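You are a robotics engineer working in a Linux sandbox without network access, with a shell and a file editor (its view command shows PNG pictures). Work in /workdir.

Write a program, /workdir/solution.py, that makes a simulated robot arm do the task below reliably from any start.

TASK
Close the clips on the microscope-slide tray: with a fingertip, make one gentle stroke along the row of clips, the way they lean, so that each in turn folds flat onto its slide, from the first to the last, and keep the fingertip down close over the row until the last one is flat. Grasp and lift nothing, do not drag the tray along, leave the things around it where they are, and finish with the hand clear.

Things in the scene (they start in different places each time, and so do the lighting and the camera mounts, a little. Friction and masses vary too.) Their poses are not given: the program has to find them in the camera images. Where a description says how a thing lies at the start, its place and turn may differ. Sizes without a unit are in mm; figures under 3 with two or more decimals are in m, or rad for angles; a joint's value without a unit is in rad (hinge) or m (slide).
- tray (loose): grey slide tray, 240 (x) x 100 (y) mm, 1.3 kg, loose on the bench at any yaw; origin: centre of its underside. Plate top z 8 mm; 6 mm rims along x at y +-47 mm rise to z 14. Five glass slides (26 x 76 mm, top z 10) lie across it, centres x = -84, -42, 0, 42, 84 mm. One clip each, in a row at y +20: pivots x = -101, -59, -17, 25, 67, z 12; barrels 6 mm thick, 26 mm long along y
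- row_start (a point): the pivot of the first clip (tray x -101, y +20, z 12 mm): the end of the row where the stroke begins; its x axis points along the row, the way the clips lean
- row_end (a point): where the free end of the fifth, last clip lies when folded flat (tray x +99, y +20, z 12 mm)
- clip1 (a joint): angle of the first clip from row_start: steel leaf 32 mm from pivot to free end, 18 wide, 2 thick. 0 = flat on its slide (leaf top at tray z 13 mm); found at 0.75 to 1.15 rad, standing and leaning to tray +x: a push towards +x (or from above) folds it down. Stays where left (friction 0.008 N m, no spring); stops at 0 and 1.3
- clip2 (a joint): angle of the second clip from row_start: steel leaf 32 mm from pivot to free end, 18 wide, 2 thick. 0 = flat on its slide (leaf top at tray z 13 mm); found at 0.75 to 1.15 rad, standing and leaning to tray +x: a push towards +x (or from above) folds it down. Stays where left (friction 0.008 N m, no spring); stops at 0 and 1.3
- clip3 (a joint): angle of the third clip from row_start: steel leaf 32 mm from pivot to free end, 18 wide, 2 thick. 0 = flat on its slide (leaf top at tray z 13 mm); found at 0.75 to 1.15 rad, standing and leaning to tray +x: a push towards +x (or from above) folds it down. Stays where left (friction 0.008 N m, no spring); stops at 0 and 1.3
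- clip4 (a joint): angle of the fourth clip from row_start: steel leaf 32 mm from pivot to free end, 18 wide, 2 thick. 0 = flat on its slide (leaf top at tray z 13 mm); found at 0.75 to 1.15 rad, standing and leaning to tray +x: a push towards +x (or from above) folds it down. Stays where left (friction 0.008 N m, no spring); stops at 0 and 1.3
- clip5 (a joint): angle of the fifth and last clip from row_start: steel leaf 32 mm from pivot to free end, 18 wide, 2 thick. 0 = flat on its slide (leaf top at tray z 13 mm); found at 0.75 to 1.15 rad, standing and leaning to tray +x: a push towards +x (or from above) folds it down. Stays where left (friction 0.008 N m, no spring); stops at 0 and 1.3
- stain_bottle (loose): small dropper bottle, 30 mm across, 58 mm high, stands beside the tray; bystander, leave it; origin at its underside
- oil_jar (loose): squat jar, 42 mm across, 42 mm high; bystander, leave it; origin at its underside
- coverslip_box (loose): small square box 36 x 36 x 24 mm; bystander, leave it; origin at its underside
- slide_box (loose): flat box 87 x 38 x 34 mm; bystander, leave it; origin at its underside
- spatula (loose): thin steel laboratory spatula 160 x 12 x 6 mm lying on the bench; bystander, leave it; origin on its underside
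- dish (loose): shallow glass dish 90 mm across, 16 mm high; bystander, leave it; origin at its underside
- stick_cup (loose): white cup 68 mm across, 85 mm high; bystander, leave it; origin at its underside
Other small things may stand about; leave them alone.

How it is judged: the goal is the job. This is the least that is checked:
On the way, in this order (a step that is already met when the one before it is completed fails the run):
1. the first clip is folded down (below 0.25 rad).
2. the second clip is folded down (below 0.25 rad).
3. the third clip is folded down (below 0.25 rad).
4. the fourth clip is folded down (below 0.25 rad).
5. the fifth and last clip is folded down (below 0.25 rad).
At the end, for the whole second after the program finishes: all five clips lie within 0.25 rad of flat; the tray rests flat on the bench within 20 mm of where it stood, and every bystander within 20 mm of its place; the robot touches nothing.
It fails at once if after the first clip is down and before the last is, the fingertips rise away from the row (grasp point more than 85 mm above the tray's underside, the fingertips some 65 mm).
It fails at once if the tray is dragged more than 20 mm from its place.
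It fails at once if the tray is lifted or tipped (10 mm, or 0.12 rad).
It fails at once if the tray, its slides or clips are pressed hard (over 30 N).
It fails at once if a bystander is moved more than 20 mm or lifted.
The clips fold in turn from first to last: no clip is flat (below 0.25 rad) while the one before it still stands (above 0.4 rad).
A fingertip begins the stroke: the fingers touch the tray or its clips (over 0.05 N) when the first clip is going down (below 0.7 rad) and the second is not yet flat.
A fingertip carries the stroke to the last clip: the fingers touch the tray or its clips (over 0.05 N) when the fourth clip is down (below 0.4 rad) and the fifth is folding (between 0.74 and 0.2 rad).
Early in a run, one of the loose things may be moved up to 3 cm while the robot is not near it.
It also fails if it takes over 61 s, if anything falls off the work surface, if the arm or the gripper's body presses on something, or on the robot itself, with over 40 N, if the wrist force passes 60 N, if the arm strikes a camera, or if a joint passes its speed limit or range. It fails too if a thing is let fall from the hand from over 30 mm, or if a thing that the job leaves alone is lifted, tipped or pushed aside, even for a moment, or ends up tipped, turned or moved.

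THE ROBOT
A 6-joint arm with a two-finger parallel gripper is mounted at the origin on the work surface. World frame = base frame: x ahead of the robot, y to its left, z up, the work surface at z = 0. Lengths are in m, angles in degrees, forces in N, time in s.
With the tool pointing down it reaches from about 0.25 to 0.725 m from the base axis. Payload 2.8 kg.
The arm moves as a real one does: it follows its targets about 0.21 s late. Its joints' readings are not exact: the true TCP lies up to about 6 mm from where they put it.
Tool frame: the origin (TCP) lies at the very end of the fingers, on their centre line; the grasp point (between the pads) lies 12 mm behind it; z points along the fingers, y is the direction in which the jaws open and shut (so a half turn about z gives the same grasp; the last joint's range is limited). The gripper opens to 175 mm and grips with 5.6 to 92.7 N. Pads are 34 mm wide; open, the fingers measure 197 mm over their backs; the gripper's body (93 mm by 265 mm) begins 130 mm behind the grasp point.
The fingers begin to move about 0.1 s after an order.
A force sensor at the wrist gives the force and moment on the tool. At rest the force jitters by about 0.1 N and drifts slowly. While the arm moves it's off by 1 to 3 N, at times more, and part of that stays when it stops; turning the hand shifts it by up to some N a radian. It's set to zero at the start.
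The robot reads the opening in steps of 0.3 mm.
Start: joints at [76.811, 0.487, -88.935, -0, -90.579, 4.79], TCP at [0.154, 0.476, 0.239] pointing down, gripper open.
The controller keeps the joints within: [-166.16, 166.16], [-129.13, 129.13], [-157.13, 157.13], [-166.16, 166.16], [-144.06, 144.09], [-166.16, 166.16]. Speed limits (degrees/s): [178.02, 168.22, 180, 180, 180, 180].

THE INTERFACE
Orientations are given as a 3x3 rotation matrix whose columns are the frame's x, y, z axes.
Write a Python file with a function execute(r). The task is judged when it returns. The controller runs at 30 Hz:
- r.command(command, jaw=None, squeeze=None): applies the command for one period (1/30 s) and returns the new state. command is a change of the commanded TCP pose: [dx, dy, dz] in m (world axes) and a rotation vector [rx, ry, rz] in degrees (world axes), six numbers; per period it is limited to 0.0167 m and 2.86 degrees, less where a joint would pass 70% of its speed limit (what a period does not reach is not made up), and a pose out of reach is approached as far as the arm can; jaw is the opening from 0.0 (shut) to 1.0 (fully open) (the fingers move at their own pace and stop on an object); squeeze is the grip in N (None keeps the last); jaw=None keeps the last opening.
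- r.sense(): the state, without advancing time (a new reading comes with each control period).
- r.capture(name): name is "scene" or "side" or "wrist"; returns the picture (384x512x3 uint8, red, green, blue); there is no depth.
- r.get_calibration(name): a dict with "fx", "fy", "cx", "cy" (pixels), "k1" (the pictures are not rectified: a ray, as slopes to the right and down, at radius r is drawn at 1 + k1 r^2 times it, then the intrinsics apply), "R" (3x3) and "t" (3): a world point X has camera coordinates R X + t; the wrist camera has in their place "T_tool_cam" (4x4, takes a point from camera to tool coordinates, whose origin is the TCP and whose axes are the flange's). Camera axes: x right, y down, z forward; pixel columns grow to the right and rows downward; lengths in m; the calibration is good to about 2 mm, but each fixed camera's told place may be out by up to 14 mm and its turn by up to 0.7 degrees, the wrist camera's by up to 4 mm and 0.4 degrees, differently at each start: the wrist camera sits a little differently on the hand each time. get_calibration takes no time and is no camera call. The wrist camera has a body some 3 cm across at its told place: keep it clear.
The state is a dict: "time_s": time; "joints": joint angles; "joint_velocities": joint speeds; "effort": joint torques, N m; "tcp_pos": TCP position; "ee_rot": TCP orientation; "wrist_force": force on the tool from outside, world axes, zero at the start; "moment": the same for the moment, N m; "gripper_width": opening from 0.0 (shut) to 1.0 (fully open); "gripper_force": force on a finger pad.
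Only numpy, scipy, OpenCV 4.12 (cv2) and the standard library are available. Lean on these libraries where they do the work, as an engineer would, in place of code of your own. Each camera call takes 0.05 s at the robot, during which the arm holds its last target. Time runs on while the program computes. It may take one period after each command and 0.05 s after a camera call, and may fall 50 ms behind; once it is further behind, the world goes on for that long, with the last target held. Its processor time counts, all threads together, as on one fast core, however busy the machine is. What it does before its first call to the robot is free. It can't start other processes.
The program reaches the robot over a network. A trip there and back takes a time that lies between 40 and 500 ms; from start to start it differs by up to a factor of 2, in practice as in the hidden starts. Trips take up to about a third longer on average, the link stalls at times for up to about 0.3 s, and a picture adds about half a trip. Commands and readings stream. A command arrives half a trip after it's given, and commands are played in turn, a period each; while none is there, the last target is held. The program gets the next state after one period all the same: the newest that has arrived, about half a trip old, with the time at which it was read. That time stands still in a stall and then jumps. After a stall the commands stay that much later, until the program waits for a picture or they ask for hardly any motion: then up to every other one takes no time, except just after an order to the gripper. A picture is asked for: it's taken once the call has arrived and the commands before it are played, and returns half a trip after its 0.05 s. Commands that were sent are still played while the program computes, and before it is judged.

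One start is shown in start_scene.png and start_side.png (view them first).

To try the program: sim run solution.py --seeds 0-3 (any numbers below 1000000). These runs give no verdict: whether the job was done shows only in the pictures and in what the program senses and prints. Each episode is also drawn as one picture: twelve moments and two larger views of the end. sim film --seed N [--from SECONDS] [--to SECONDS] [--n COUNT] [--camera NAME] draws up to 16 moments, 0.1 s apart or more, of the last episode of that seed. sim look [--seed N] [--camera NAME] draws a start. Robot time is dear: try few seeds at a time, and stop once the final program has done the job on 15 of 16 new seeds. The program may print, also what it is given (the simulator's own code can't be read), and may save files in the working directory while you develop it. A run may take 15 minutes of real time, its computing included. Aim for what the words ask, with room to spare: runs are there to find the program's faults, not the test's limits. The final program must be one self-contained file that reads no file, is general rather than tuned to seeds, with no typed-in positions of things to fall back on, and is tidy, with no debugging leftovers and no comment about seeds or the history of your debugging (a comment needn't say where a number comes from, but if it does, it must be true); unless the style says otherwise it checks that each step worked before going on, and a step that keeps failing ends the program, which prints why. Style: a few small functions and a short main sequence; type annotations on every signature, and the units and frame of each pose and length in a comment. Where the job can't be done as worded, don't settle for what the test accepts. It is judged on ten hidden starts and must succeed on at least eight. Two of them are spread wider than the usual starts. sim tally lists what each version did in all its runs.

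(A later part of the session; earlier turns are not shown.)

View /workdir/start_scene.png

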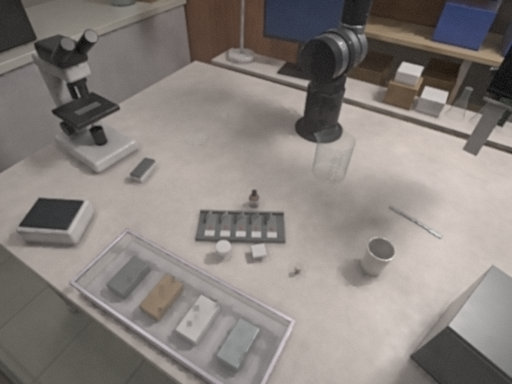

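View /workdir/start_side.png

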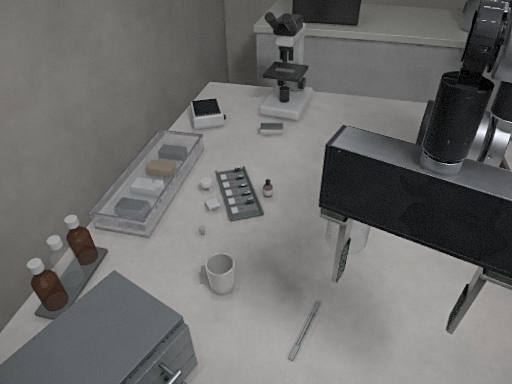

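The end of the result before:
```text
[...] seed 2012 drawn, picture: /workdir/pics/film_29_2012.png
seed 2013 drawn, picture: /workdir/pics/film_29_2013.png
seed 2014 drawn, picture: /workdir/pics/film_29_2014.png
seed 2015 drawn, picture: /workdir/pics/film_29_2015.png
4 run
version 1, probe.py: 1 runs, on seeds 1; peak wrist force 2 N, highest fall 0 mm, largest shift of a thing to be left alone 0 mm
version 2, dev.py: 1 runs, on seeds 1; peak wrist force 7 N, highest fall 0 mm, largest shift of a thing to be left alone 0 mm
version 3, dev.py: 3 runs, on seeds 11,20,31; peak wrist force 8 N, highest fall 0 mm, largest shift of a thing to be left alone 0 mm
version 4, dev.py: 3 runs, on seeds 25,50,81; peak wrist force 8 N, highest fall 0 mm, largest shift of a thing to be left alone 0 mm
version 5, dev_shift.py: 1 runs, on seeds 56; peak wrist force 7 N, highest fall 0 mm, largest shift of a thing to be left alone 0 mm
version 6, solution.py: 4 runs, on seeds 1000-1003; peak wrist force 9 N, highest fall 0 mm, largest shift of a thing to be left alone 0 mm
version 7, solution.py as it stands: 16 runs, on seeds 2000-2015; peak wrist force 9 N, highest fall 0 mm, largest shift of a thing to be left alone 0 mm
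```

```bash
cd /workdir; python3 -c "
import cv2,numpy as np,glob
F=[cv2.imread(glob.glob(f'pics/film_*_{s}.png')[0]) for s in range(2000,2016)]
I=[cv2.putText(cv2.resize(f[675+170:675+335,160:440],None,fx=1.6,fy=1.6,interpolation=2),str(2000+i),(5,20),0,.7,(0,0,255),2) for i,f in enumerate(F)]
cv2.imwrite('m.png',np.vstack([np.hstack(I[i:i+4]) for i in range(0,16,4)]))
cv2.imwrite('m2.png',cv2.resize(F[14][675+170:675+335,160:440],None,fx=6,fy=6,interpolation=2))"; sim film --seed 2014 --from 33 --to 38 --n 4 --camera wrist | awk '{print $2}' | xargs -I{} cp {} p.png; cat solution.py
```

View /workdir/m.png

View /workdir/m2.png

View /workdir/p.png

```text
"""Fold the five clips of the slide tray flat with one stroke of the shut fingertips.

The fixed cameras find the tray, the wrist camera measures its pose, and a light touch on
each end of its plate gives its height. After the stroke the wrist camera checks the clips.

Units: m, rad, N and s, unless a name or comment says otherwise.
World frame: the robot's base, z up from the bench.
Tray frame: origin at the centre of its underside, x the way the clips lean, z up.
"""
from typing import Any, NamedTuple

import cv2
import numpy as np
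from numpy.typing import ArrayLike
from scipy.spatial.transform import Rotation

# The tray (m, tray frame).
TRAY_SIZE = (0.240, 0.100)
PLATE_Z, SLIDE_Z, PIVOT_Z = 0.008, 0.010, 0.012
PITCH = 0.042
SLIDE_X = -0.084 + PITCH * np.arange(5)
PIVOT_X = -0.101 + PITCH * np.arange(5)
ROW_Y = 0.020
LEAF_LENGTH, LEAF_WIDTH, LEAF_THICKNESS = 0.032, 0.018, 0.002
LEAF_EDGE = 0.0333  # from the pivot to the outside of the leaf's rounded end
LABEL_Y, LABEL_SIZE = -0.0284, (0.026, 0.018)  # the white end of each slide

# Places of the TCP (m, tray frame).
LOOK_Z = 0.160  # the whole tray shows between the open fingers
CLEAR_Z = 0.075  # above the standing clips
END_X = 0.121  # one fingertip is over the bare end of the plate
CREST_Z = 0.0200  # passing over a barrel
TROUGH_Z = 0.0151  # pressing a leaf down, still just above the tops of the barrels

PERIOD = 1 / 30  # s
REACH = 0.725  # m from the base axis
FIXED_CAMERA_ERROR = 0.020  # m on the bench
WRIST_CAMERA_ERROR = 0.012  # m on the bench
MAX_WRIST_TURN = 2.65  # rad, last joint
TOUCH_FORCE, YIELD_FORCE, STOP_FORCE = 2.5, 4.0, 15.0  # N
FLAT_ANGLE = 0.2  # rad


class Failure(Exception):
    """A step did not work; the message says why."""


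class Pose(NamedTuple):
    """A level frame: its origin (m, world) and the heading of its x axis (rad, world)."""
    origin: np.ndarray
    yaw: float

    def at(self, points: ArrayLike) -> np.ndarray:
        """World coordinates (m) of points given in this frame (m)."""
        return self.origin + Rotation.from_euler("z", self.yaw).apply(points)


class View(NamedTuple):
    """A grey picture, its calibration, and the camera's pose (4x4, camera to world, m)."""
    grey: np.ndarray
    calibration: dict
    camera: np.ndarray

    def sample(self, frame: Pose, x: ArrayLike, y: ArrayLike, z: ArrayLike) -> np.ndarray:
        """The brightness seen at a 2-D array of points (m, in the given frame)."""
        c = self.calibration
        points = np.stack(np.broadcast_arrays(x, y, z), axis=-1)
        rays = (frame.at(points.reshape(-1, 3)) - self.camera[:3, 3]) @ self.camera[:3, :3]
        slopes = rays[:, :2] / rays[:, 2:]
        slopes *= 1 + c["k1"] * np.sum(slopes**2, axis=1, keepdims=True)
        pixels = np.float32(slopes * (c["fx"], c["fy"]) + (c["cx"], c["cy"]))
        return cv2.remap(self.grey, pixels.reshape(*points.shape[:2], 2), None,
                         cv2.INTER_LINEAR, borderMode=cv2.BORDER_REPLICATE)


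class Arm:
    """The arm, tool down, and its commanded TCP position (m, world) and yaw (rad, world)."""

    def __init__(self, r: Any) -> None:
        state = r.sense()
        self.r = r
        self.position = np.array(state["tcp_pos"])
        self.yaw = np.arctan2(state["ee_rot"][1][0], state["ee_rot"][0][0])

    def step(self, position: np.ndarray, turn: float = 0.0) -> dict:
        """Command a position (m, world) and a turn about world z (rad) for one period."""
        state = self.r.command([*(position - self.position), 0, 0, np.degrees(turn)])
        self.position, self.yaw = position, self.yaw + turn
        return state

    def hold(self, seconds: float) -> list[dict]:
        """Keep the target, and return the states read meanwhile."""
        return [self.step(self.position) for _ in range(round(seconds / PERIOD))]

    def move(self, goal: np.ndarray, yaw: float | None = None, speed: float = 0.3) -> None:
        """Go straight to goal (m, world) and yaw (rad, world), at up to speed (m/s)."""
        turn_speed, acceleration = 1.4, 1.0  # rad/s, m/s^2
        shift, turn = goal - self.position, 0.0 if yaw is None else yaw - self.yaw
        distance = np.linalg.norm(shift)
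        seconds = max(1.5 * distance / speed, 1.5 * abs(turn) / turn_speed,
                      np.sqrt(6 * distance / acceleration))
        t = np.linspace(0, 1, int(seconds / PERIOD) + 2)
        for share in np.diff(t * t * (3 - 2 * t)):
            self.step(self.position + share * shift, share * turn)

    def settle(self) -> np.ndarray:
        """Wait until the arm rests at its target; return the wrist force there (N, world)."""
        self.hold(0.5)
        for _ in range(10):
            states = self.hold(0.2)
            first, last = states[0]["tcp_pos"], states[-1]["tcp_pos"]
            elapsed = states[-1]["time_s"] - states[0]["time_s"]
            still = elapsed > 0.1 and np.linalg.norm(last - first) / elapsed < 0.003  # m/s
            if still and np.linalg.norm(last - self.position) < 0.003:
                return np.mean([state["wrist_force"] for state in states], axis=0)
        raise Failure("the arm did not come to rest at its target")

    def set_jaw(self, opening: float) -> None:
        """Bring the fingers to an opening from 0 (shut) to 1 (open)."""
        for _ in range(round(3.0 / PERIOD)):
            if abs(self.r.command([0] * 6, jaw=opening, squeeze=30)["gripper_width"] - opening) < 0.02:
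                return
        raise Failure("the fingers did not reach their opening")


def take_view(r: Any, name: str) -> View:
    """Take a picture; for the wrist camera the arm must be at rest."""
    grey = np.float32(cv2.cvtColor(r.capture(name), cv2.COLOR_RGB2GRAY))
    calibration, state, frame = r.get_calibration(name), r.sense(), np.eye(4)
    if name == "wrist":
        frame[:3] = np.c_[state["ee_rot"], state["tcp_pos"]]
        return View(grey, calibration, frame @ calibration["T_tool_cam"])
    frame[:3] = np.c_[calibration["R"], calibration["t"]]
    return View(grey, calibration, np.linalg.inv(frame))


def grid(half_x: float, half_y: float, step: float) -> tuple[np.ndarray, ...]:
    """The x and y of a raster centred on zero, x along its rows (all in m)."""
    nx, ny = round(half_x / step), round(half_y / step)
    return np.meshgrid(np.arange(-nx, nx + 1) * step, np.arange(-ny, ny + 1) * step)


def box(x: np.ndarray, y: np.ndarray, size: ArrayLike, blur: float) -> np.ndarray:
    """1 inside a rectangle centred on zero and 0 outside, with edges blur wide (all in m)."""
    inside = np.minimum(size[0] / 2 - abs(x), size[1] / 2 - abs(y))
    return np.float32(np.clip(0.5 + inside / blur, 0, 1))


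def tray_pattern(x: np.ndarray, y: np.ndarray, blur: float) -> np.ndarray:
    """Dark tray, light labels and light bench at x, y (m, tray frame); edges are blur (m) wide."""
    labels = sum(box(x - centre, y - LABEL_Y, LABEL_SIZE, blur) for centre in SLIDE_X)
    return 1 - box(x, y, TRAY_SIZE, blur) + labels


def detail(picture: np.ndarray) -> np.ndarray:
    """Local contrast from 0 to 1: high all over the tray, even in glare, and low on the bench."""
    return np.tanh(cv2.morphologyEx(np.log(picture + 20), cv2.MORPH_GRADIENT, np.ones((3, 3))) / 0.15)


def search_tray(views: list[View], centre: np.ndarray, radius: float, step: float,
                slack: float = 0.0) -> tuple[Pose, float]:
    """The rough tray pose (world) that best fits the views' brightness and detail, and its score.

    Searches within radius (m) of centre (m, world) in steps of step (m).
    Each view may be out by slack (m).
    """
    half_x, half_y = np.array(TRAY_SIZE) / 2 + 0.030  # the tray with a margin of bench
    x, y = grid(half_x, half_y, step)
    pattern, outline = tray_pattern(x, y, 2 * step), box(x, y, np.add(TRAY_SIZE, 3 * step), 2 * step)
    x, y = grid(radius + half_x, radius + half_x, step)
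    origin, n, cells = np.r_[centre[:2], 0.0], len(x), round(slack / step)
    benches = [view.sample(Pose(origin, 0.0), x, y, SLIDE_Z) for view in views]
    cues = [(bench, pattern) for bench in benches] + [(detail(bench), outline) for bench in benches]
    inner = tuple(slice(size // 2, -(size // 2)) for size in pattern.shape)
    x, y = x[inner], y[inner]
    allowed = np.uint8(np.hypot(x, y) <= radius)
    matches = []
    for yaw in np.radians(np.arange(0, 360, 6)):
        turn = cv2.getRotationMatrix2D((n // 2, n // 2), np.degrees(yaw), 1)
        mean = 0
        for picture, template in cues:
            turned = cv2.warpAffine(picture, turn, (n, n), borderMode=cv2.BORDER_REPLICATE)
            scores = cv2.matchTemplate(turned, template, cv2.TM_CCOEFF_NORMED)
            mean += cv2.dilate(scores, np.ones((2 * cells + 1, 2 * cells + 1))) / len(cues)
        _, score, _, (col, row) = cv2.minMaxLoc(cv2.blur(mean, (cells + 1, cells + 1)), allowed)
        matches.append((Pose(Pose(origin, yaw).at([x[row, col], y[row, col], 0]), yaw), score))
    return max(matches, key=lambda match: match[1])


def fit_labels(view: View, tray: Pose) -> tuple[Pose, float]:
    """The tray pose (world) refined on the five labels, and their correlation.

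    The apparent spacing of the labels gives their distance, and so the tray's height.
    """
    step = 0.001  # m
    x, y = grid(0.110, 0.014, step)  # the strip of labels, about its centre
    for blur in (0.010, 0.004, 0.003):
        picture = view.sample(tray, *grid(0.130, 0.070, step), SLIDE_Z)
        middle = (np.array(picture.shape[::-1]) - 1) / 2
        corner = middle + np.array([x[0, 0], y[0, 0] + LABEL_Y]) / step
        try:
            score, warp = cv2.findTransformECC(tray_pattern(x, y + LABEL_Y, blur), picture,
                                               np.float32(np.c_[np.eye(2), corner]), cv2.MOTION_AFFINE)
        except cv2.error:
            return tray, 0.0
        seen = tray.at([*(warp @ (x.shape[1] // 2, x.shape[0] // 2, 1) - middle) * step, SLIDE_Z])
        eye, scale = view.camera[:3, 3], np.hypot(*warp[:, 0])
        labels = Pose(eye + (seen - eye) / scale, tray.yaw + np.arctan2(warp[1, 0], warp[0, 0]))
        tray = Pose(labels.at([0, -LABEL_Y, -SLIDE_Z]), labels.yaw)
    return tray, score


def clip_angle(view: View, tray: Pose, pivot_x: float) -> float:
    """The angle (rad) at which the leaf hinged at pivot_x (m, tray frame) best fits the edges seen."""
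    angles = np.arange(0, 1.3, 0.02)[:, None]
    cos, sin = np.cos(angles), np.sin(angles)

    def brightness(along: ArrayLike, across: ArrayLike) -> np.ndarray:
        """One row per angle, at points on the leaf's top face (m from the pivot's middle)."""
        return view.sample(tray, pivot_x + along * cos - LEAF_THICKNESS / 2 * sin, ROW_Y + across,
                           PIVOT_Z + along * sin + LEAF_THICKNESS / 2 * cos)

    gap = 0.0007  # m to either side of an edge
    side, end = np.linspace(0.4, 0.95, 16) * LEAF_LENGTH, np.linspace(-0.45, 0.45, 16) * LEAF_WIDTH
    edges = [brightness(side, y - gap) - brightness(side, y + gap) for y in (-LEAF_WIDTH / 2, LEAF_WIDTH / 2)]
    edges.append(brightness(LEAF_EDGE - gap, end) - brightness(LEAF_EDGE + gap, end))
    return float(angles[np.argmax(np.sqrt(abs(np.mean(edges, axis=2))).sum(axis=0)), 0])


def look(arm: Arm, spot: np.ndarray, yaw: float, known: Pose | None = None) -> tuple[Pose, View]:
    """The tray pose (world) seen with the hand above spot (m, world) at yaw (rad, world).

    A known pose (world) is only refined, not searched for.
    """
    for shift in ((0, 0), (-0.02, 0.02), (-0.02, -0.02)):  # m, world: other viewpoints against glare
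        arm.move(np.r_[spot[:2] + shift, LOOK_Z], yaw)
        arm.settle()
        view = take_view(arm.r, "wrist")
        rough = known or search_tray([view], spot, radius=0.09, step=0.003)[0]
        flips = (0,) if known else (0, np.pi)
        fits = [fit_labels(view, Pose(rough.origin, rough.yaw + flip)) for flip in flips]
        tray, score = max(fits, key=lambda fit: fit[1])
        if score > 0.8 and abs(tray.origin[2]) < 0.015:
            return tray, view
        if not known:
            spot = rough.origin
    raise Failure("the wrist camera cannot make out the tray")


def hand_yaws(tray: Pose) -> tuple[float, float]:
    """Hand yaws (rad, world): jaws along the row, and as near opposite as the last joint allows."""
    bearing = np.arctan2(tray.origin[1], tray.origin[0])
    turn = (tray.yaw - bearing) % np.pi - np.pi / 2
    opposite = np.clip(turn - np.copysign(np.pi, turn), -MAX_WRIST_TURN, MAX_WRIST_TURN)
    return bearing + turn, bearing + opposite


def locate_tray(arm: Arm) -> Pose:
    """The tray pose (world). Looking from opposite sides cancels the wrist camera's mounting error."""
    views = [take_view(arm.r, name) for name in ("scene", "side")]
    rough, score = search_tray(views, np.zeros(3), REACH, step=0.005, slack=FIXED_CAMERA_ERROR)
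    if score < 0.35:
        raise Failure("the fixed cameras show no tray within reach")
    yaw, opposite = hand_yaws(rough)
    arm.move(np.r_[rough.origin[:2], arm.position[2]], yaw, speed=0.4)
    before, _ = look(arm, rough.origin, yaw)
    yaw += (before.yaw - yaw) % np.pi - np.pi / 2  # square the hand to the row
    for _ in range(2):
        turned, _ = look(arm, before.origin, opposite)
        after, _ = look(arm, before.origin, yaw)
        unmoved = np.linalg.norm((after.origin - before.origin)[:2]) < 0.004
        same_way = all(np.cos(pose.yaw - after.yaw) > np.cos(0.03) for pose in (before, turned))
        if unmoved and same_way and np.linalg.norm(after.origin - turned.origin) < 2 * WRIST_CAMERA_ERROR:
            return Pose((after.origin + turned.origin) / 2, after.yaw)
        before = after
    raise Failure("the wrist pictures keep disagreeing about the tray's place")


def touch_plate(arm: Arm, tray: Pose, x: float, expected: float, doubt: float) -> float:
    """Touch the plate at x (m, tray frame); return the correction (m) to commanded heights there.

    The correction is sought within doubt (m) of expected (m).
    """
    speed, lag = 0.002, 0.21  # m/s, s
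    plate = tray.at([x, ROW_Y, PLATE_Z])
    arm.move(np.r_[arm.position[:2], max(arm.position[2], tray.origin[2] + CLEAR_Z)])
    arm.move(tray.at([x, ROW_Y, CLEAR_Z]))
    arm.move(plate + [0, 0, expected + doubt], speed=0.12)
    rest = arm.settle()
    state = arm.r.sense()
    reading_offset = state["tcp_pos"][2] - arm.position[2]
    fresh = True
    while arm.position[2] > plate[2] + expected - doubt - speed * lag:
        previous, state = state, arm.step(arm.position - [0, 0, speed * PERIOD if fresh else 0])
        fresh = state["time_s"] > previous["time_s"]  # go no lower while the link stalls
        if state["wrist_force"][2] - rest[2] > TOUCH_FORCE:
            arm.move(arm.position + [0, 0, 0.008])
            return state["tcp_pos"][2] - reading_offset - plate[2]
    raise Failure("the fingertip did not meet the tray's plate")


def stroke(arm: Arm, tray: Pose, corrections: tuple[float, float]) -> None:
    """Stroke once along the row, riding over each barrel and dipping onto each leaf.

    corrections (m) are added to the commanded heights at the tray's first and last end.
    """
    speed = 0.025  # m/s
    x = np.arange(-END_X, PIVOT_X[-1] + LEAF_LENGTH, speed * PERIOD)
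    phase = 2 * np.pi * np.clip((x - PIVOT_X[0]) / PITCH, 0, len(PIVOT_X) - 0.5)
    z = np.interp(np.cos(phase), (-1, 1), (TROUGH_Z, CREST_Z)) + np.interp(x, (-END_X, END_X), corrections)
    path = tray.at(np.c_[x, np.full_like(x, ROW_Y), z])
    arm.move(path[0])
    rest = arm.settle()
    lift = 0.0  # m, by which the fingertip gives way to resistance
    for point in path:
        force = np.linalg.norm(arm.step(point + [0, 0, lift])["wrist_force"] - rest)
        if force > STOP_FORCE:
            raise Failure(f"the stroke met a force of {force:.0f} N")
        lift = np.clip(lift + (0.0002 if force > YIELD_FORCE else -0.00005), 0, 0.003)


def check_clips(arm: Arm, tray: Pose) -> list[float]:
    """The clips' angles (rad), seen at a slant so that a raised leaf shows; all must be flat."""
    spot = Pose(tray.at([0, ROW_Y, 0]), arm.yaw).at([0.045, 0, 0])  # m towards the camera's side
    seen, view = look(arm, spot, arm.yaw, known=tray)
    angles = [round(clip_angle(view, seen, pivot_x), 2) for pivot_x in PIVOT_X]
    if max(angles) > FLAT_ANGLE:
        raise Failure(f"not every clip looks flat after the stroke: {angles} rad")
    return angles


def execute(r: Any) -> None:
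    """Close the clips and leave the hand clear above the tray."""
    cv2.setNumThreads(1)
    arm = Arm(r)
    try:
        tray = locate_tray(arm)
        arm.set_jaw(0.0)
        last = touch_plate(arm, tray, END_X, expected=0.0, doubt=0.008)
        first = touch_plate(arm, tray, -END_X, expected=last, doubt=0.005)
        stroke(arm, tray, (first, last))
        arm.move(np.r_[arm.position[:2], LOOK_Z])
        arm.set_jaw(1.0)
        print(f"All five clips are flat: {check_clips(arm, tray)} rad")
    except Failure as failure:
        print(f"Stopped: {failure}")
        arm.move(np.r_[arm.position[:2], max(arm.position[2], LOOK_Z)])
        arm.hold(0.5)
```

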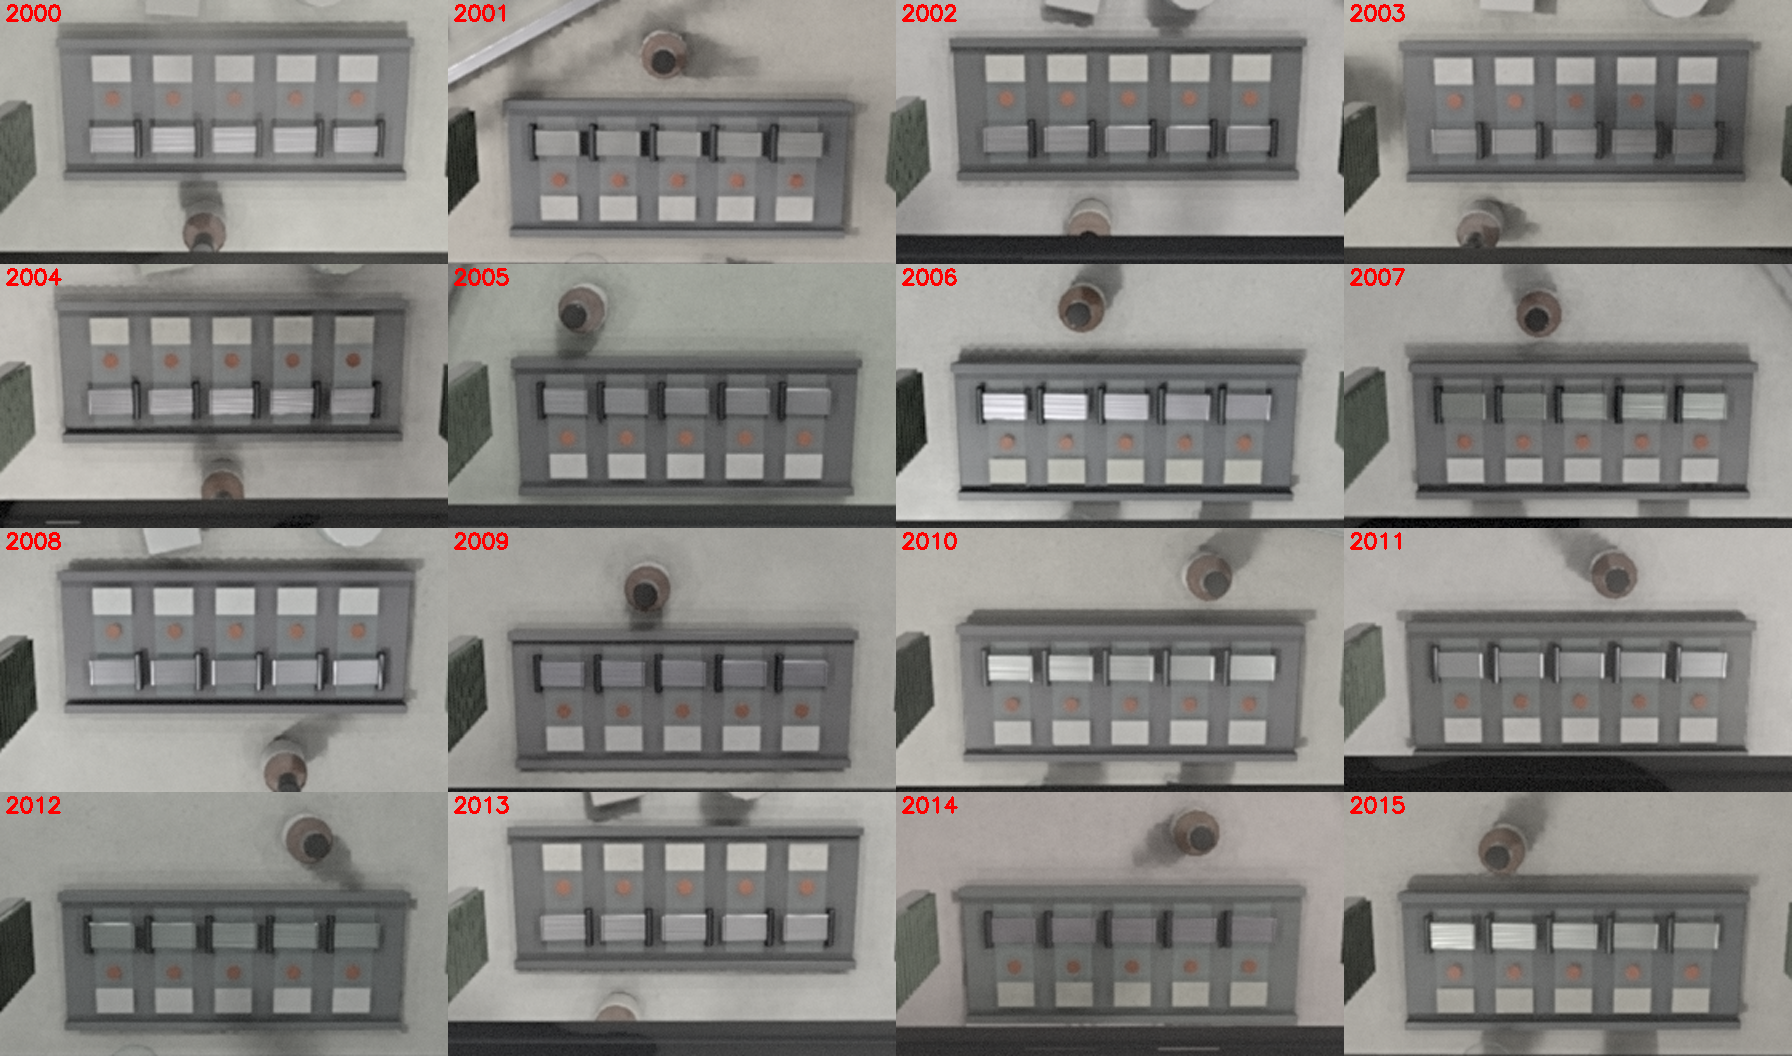

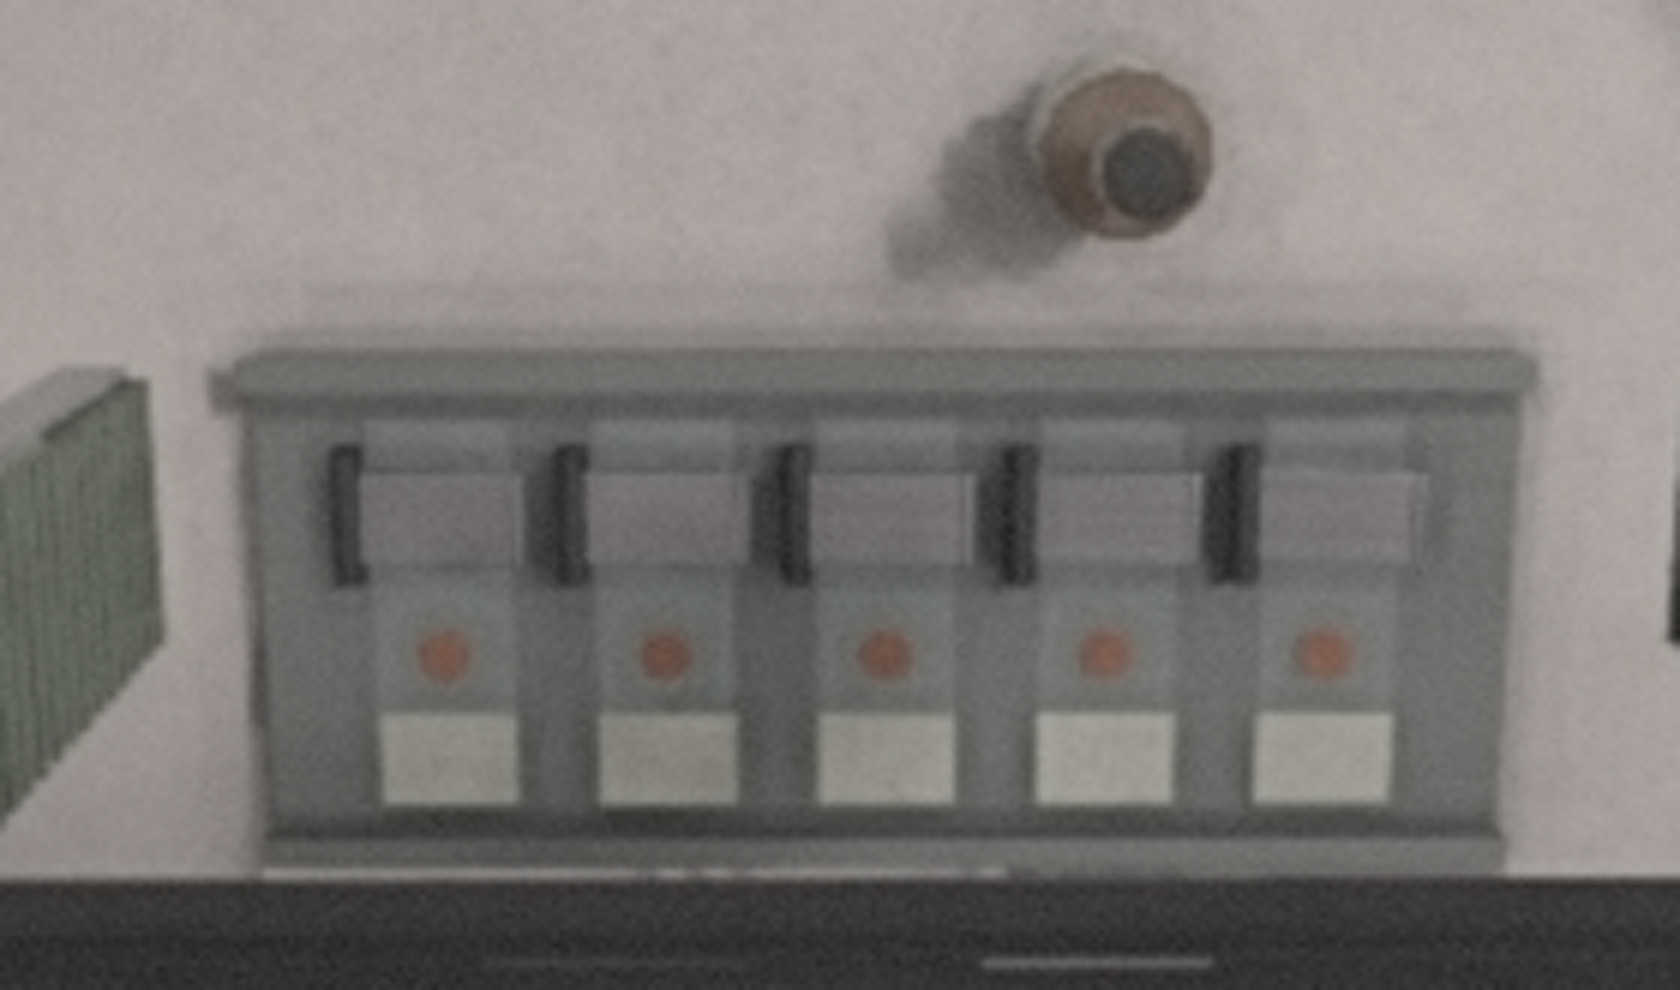

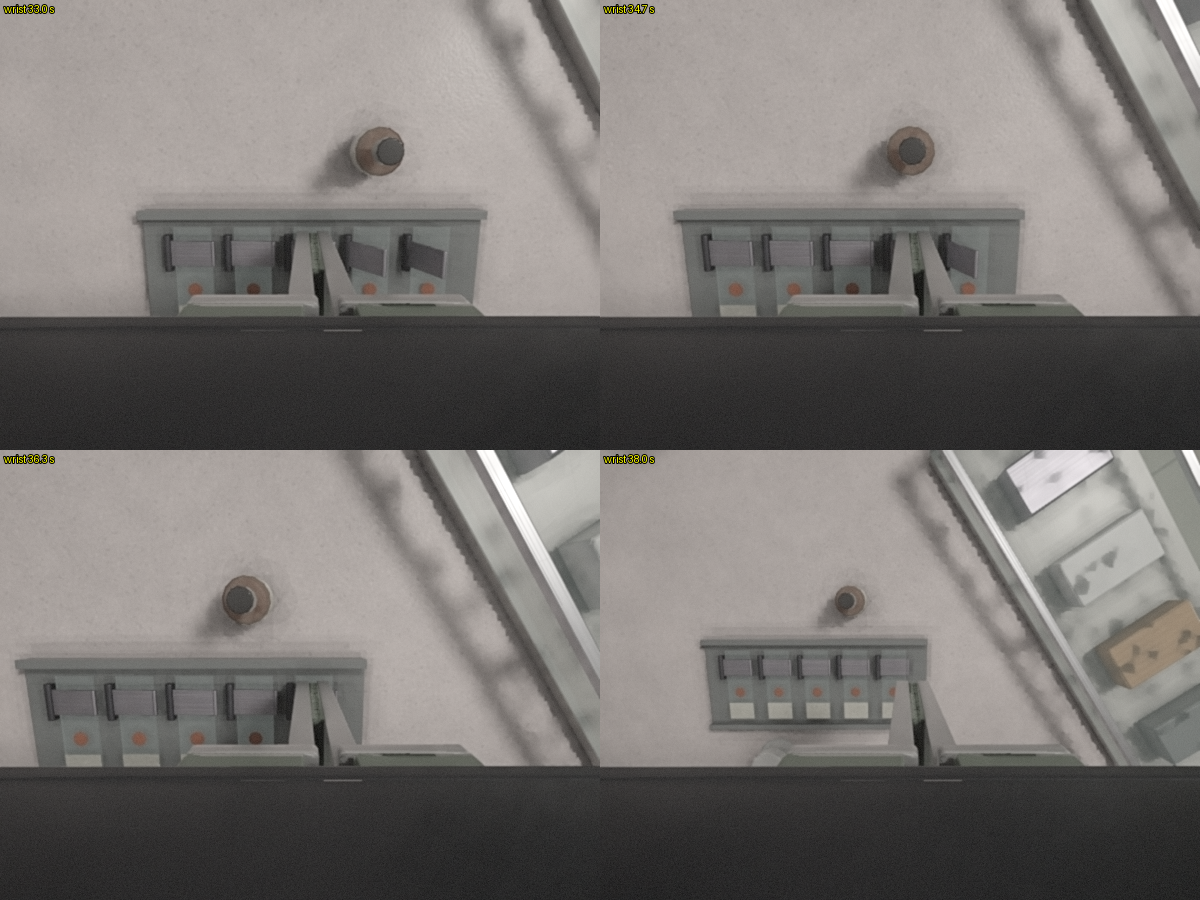

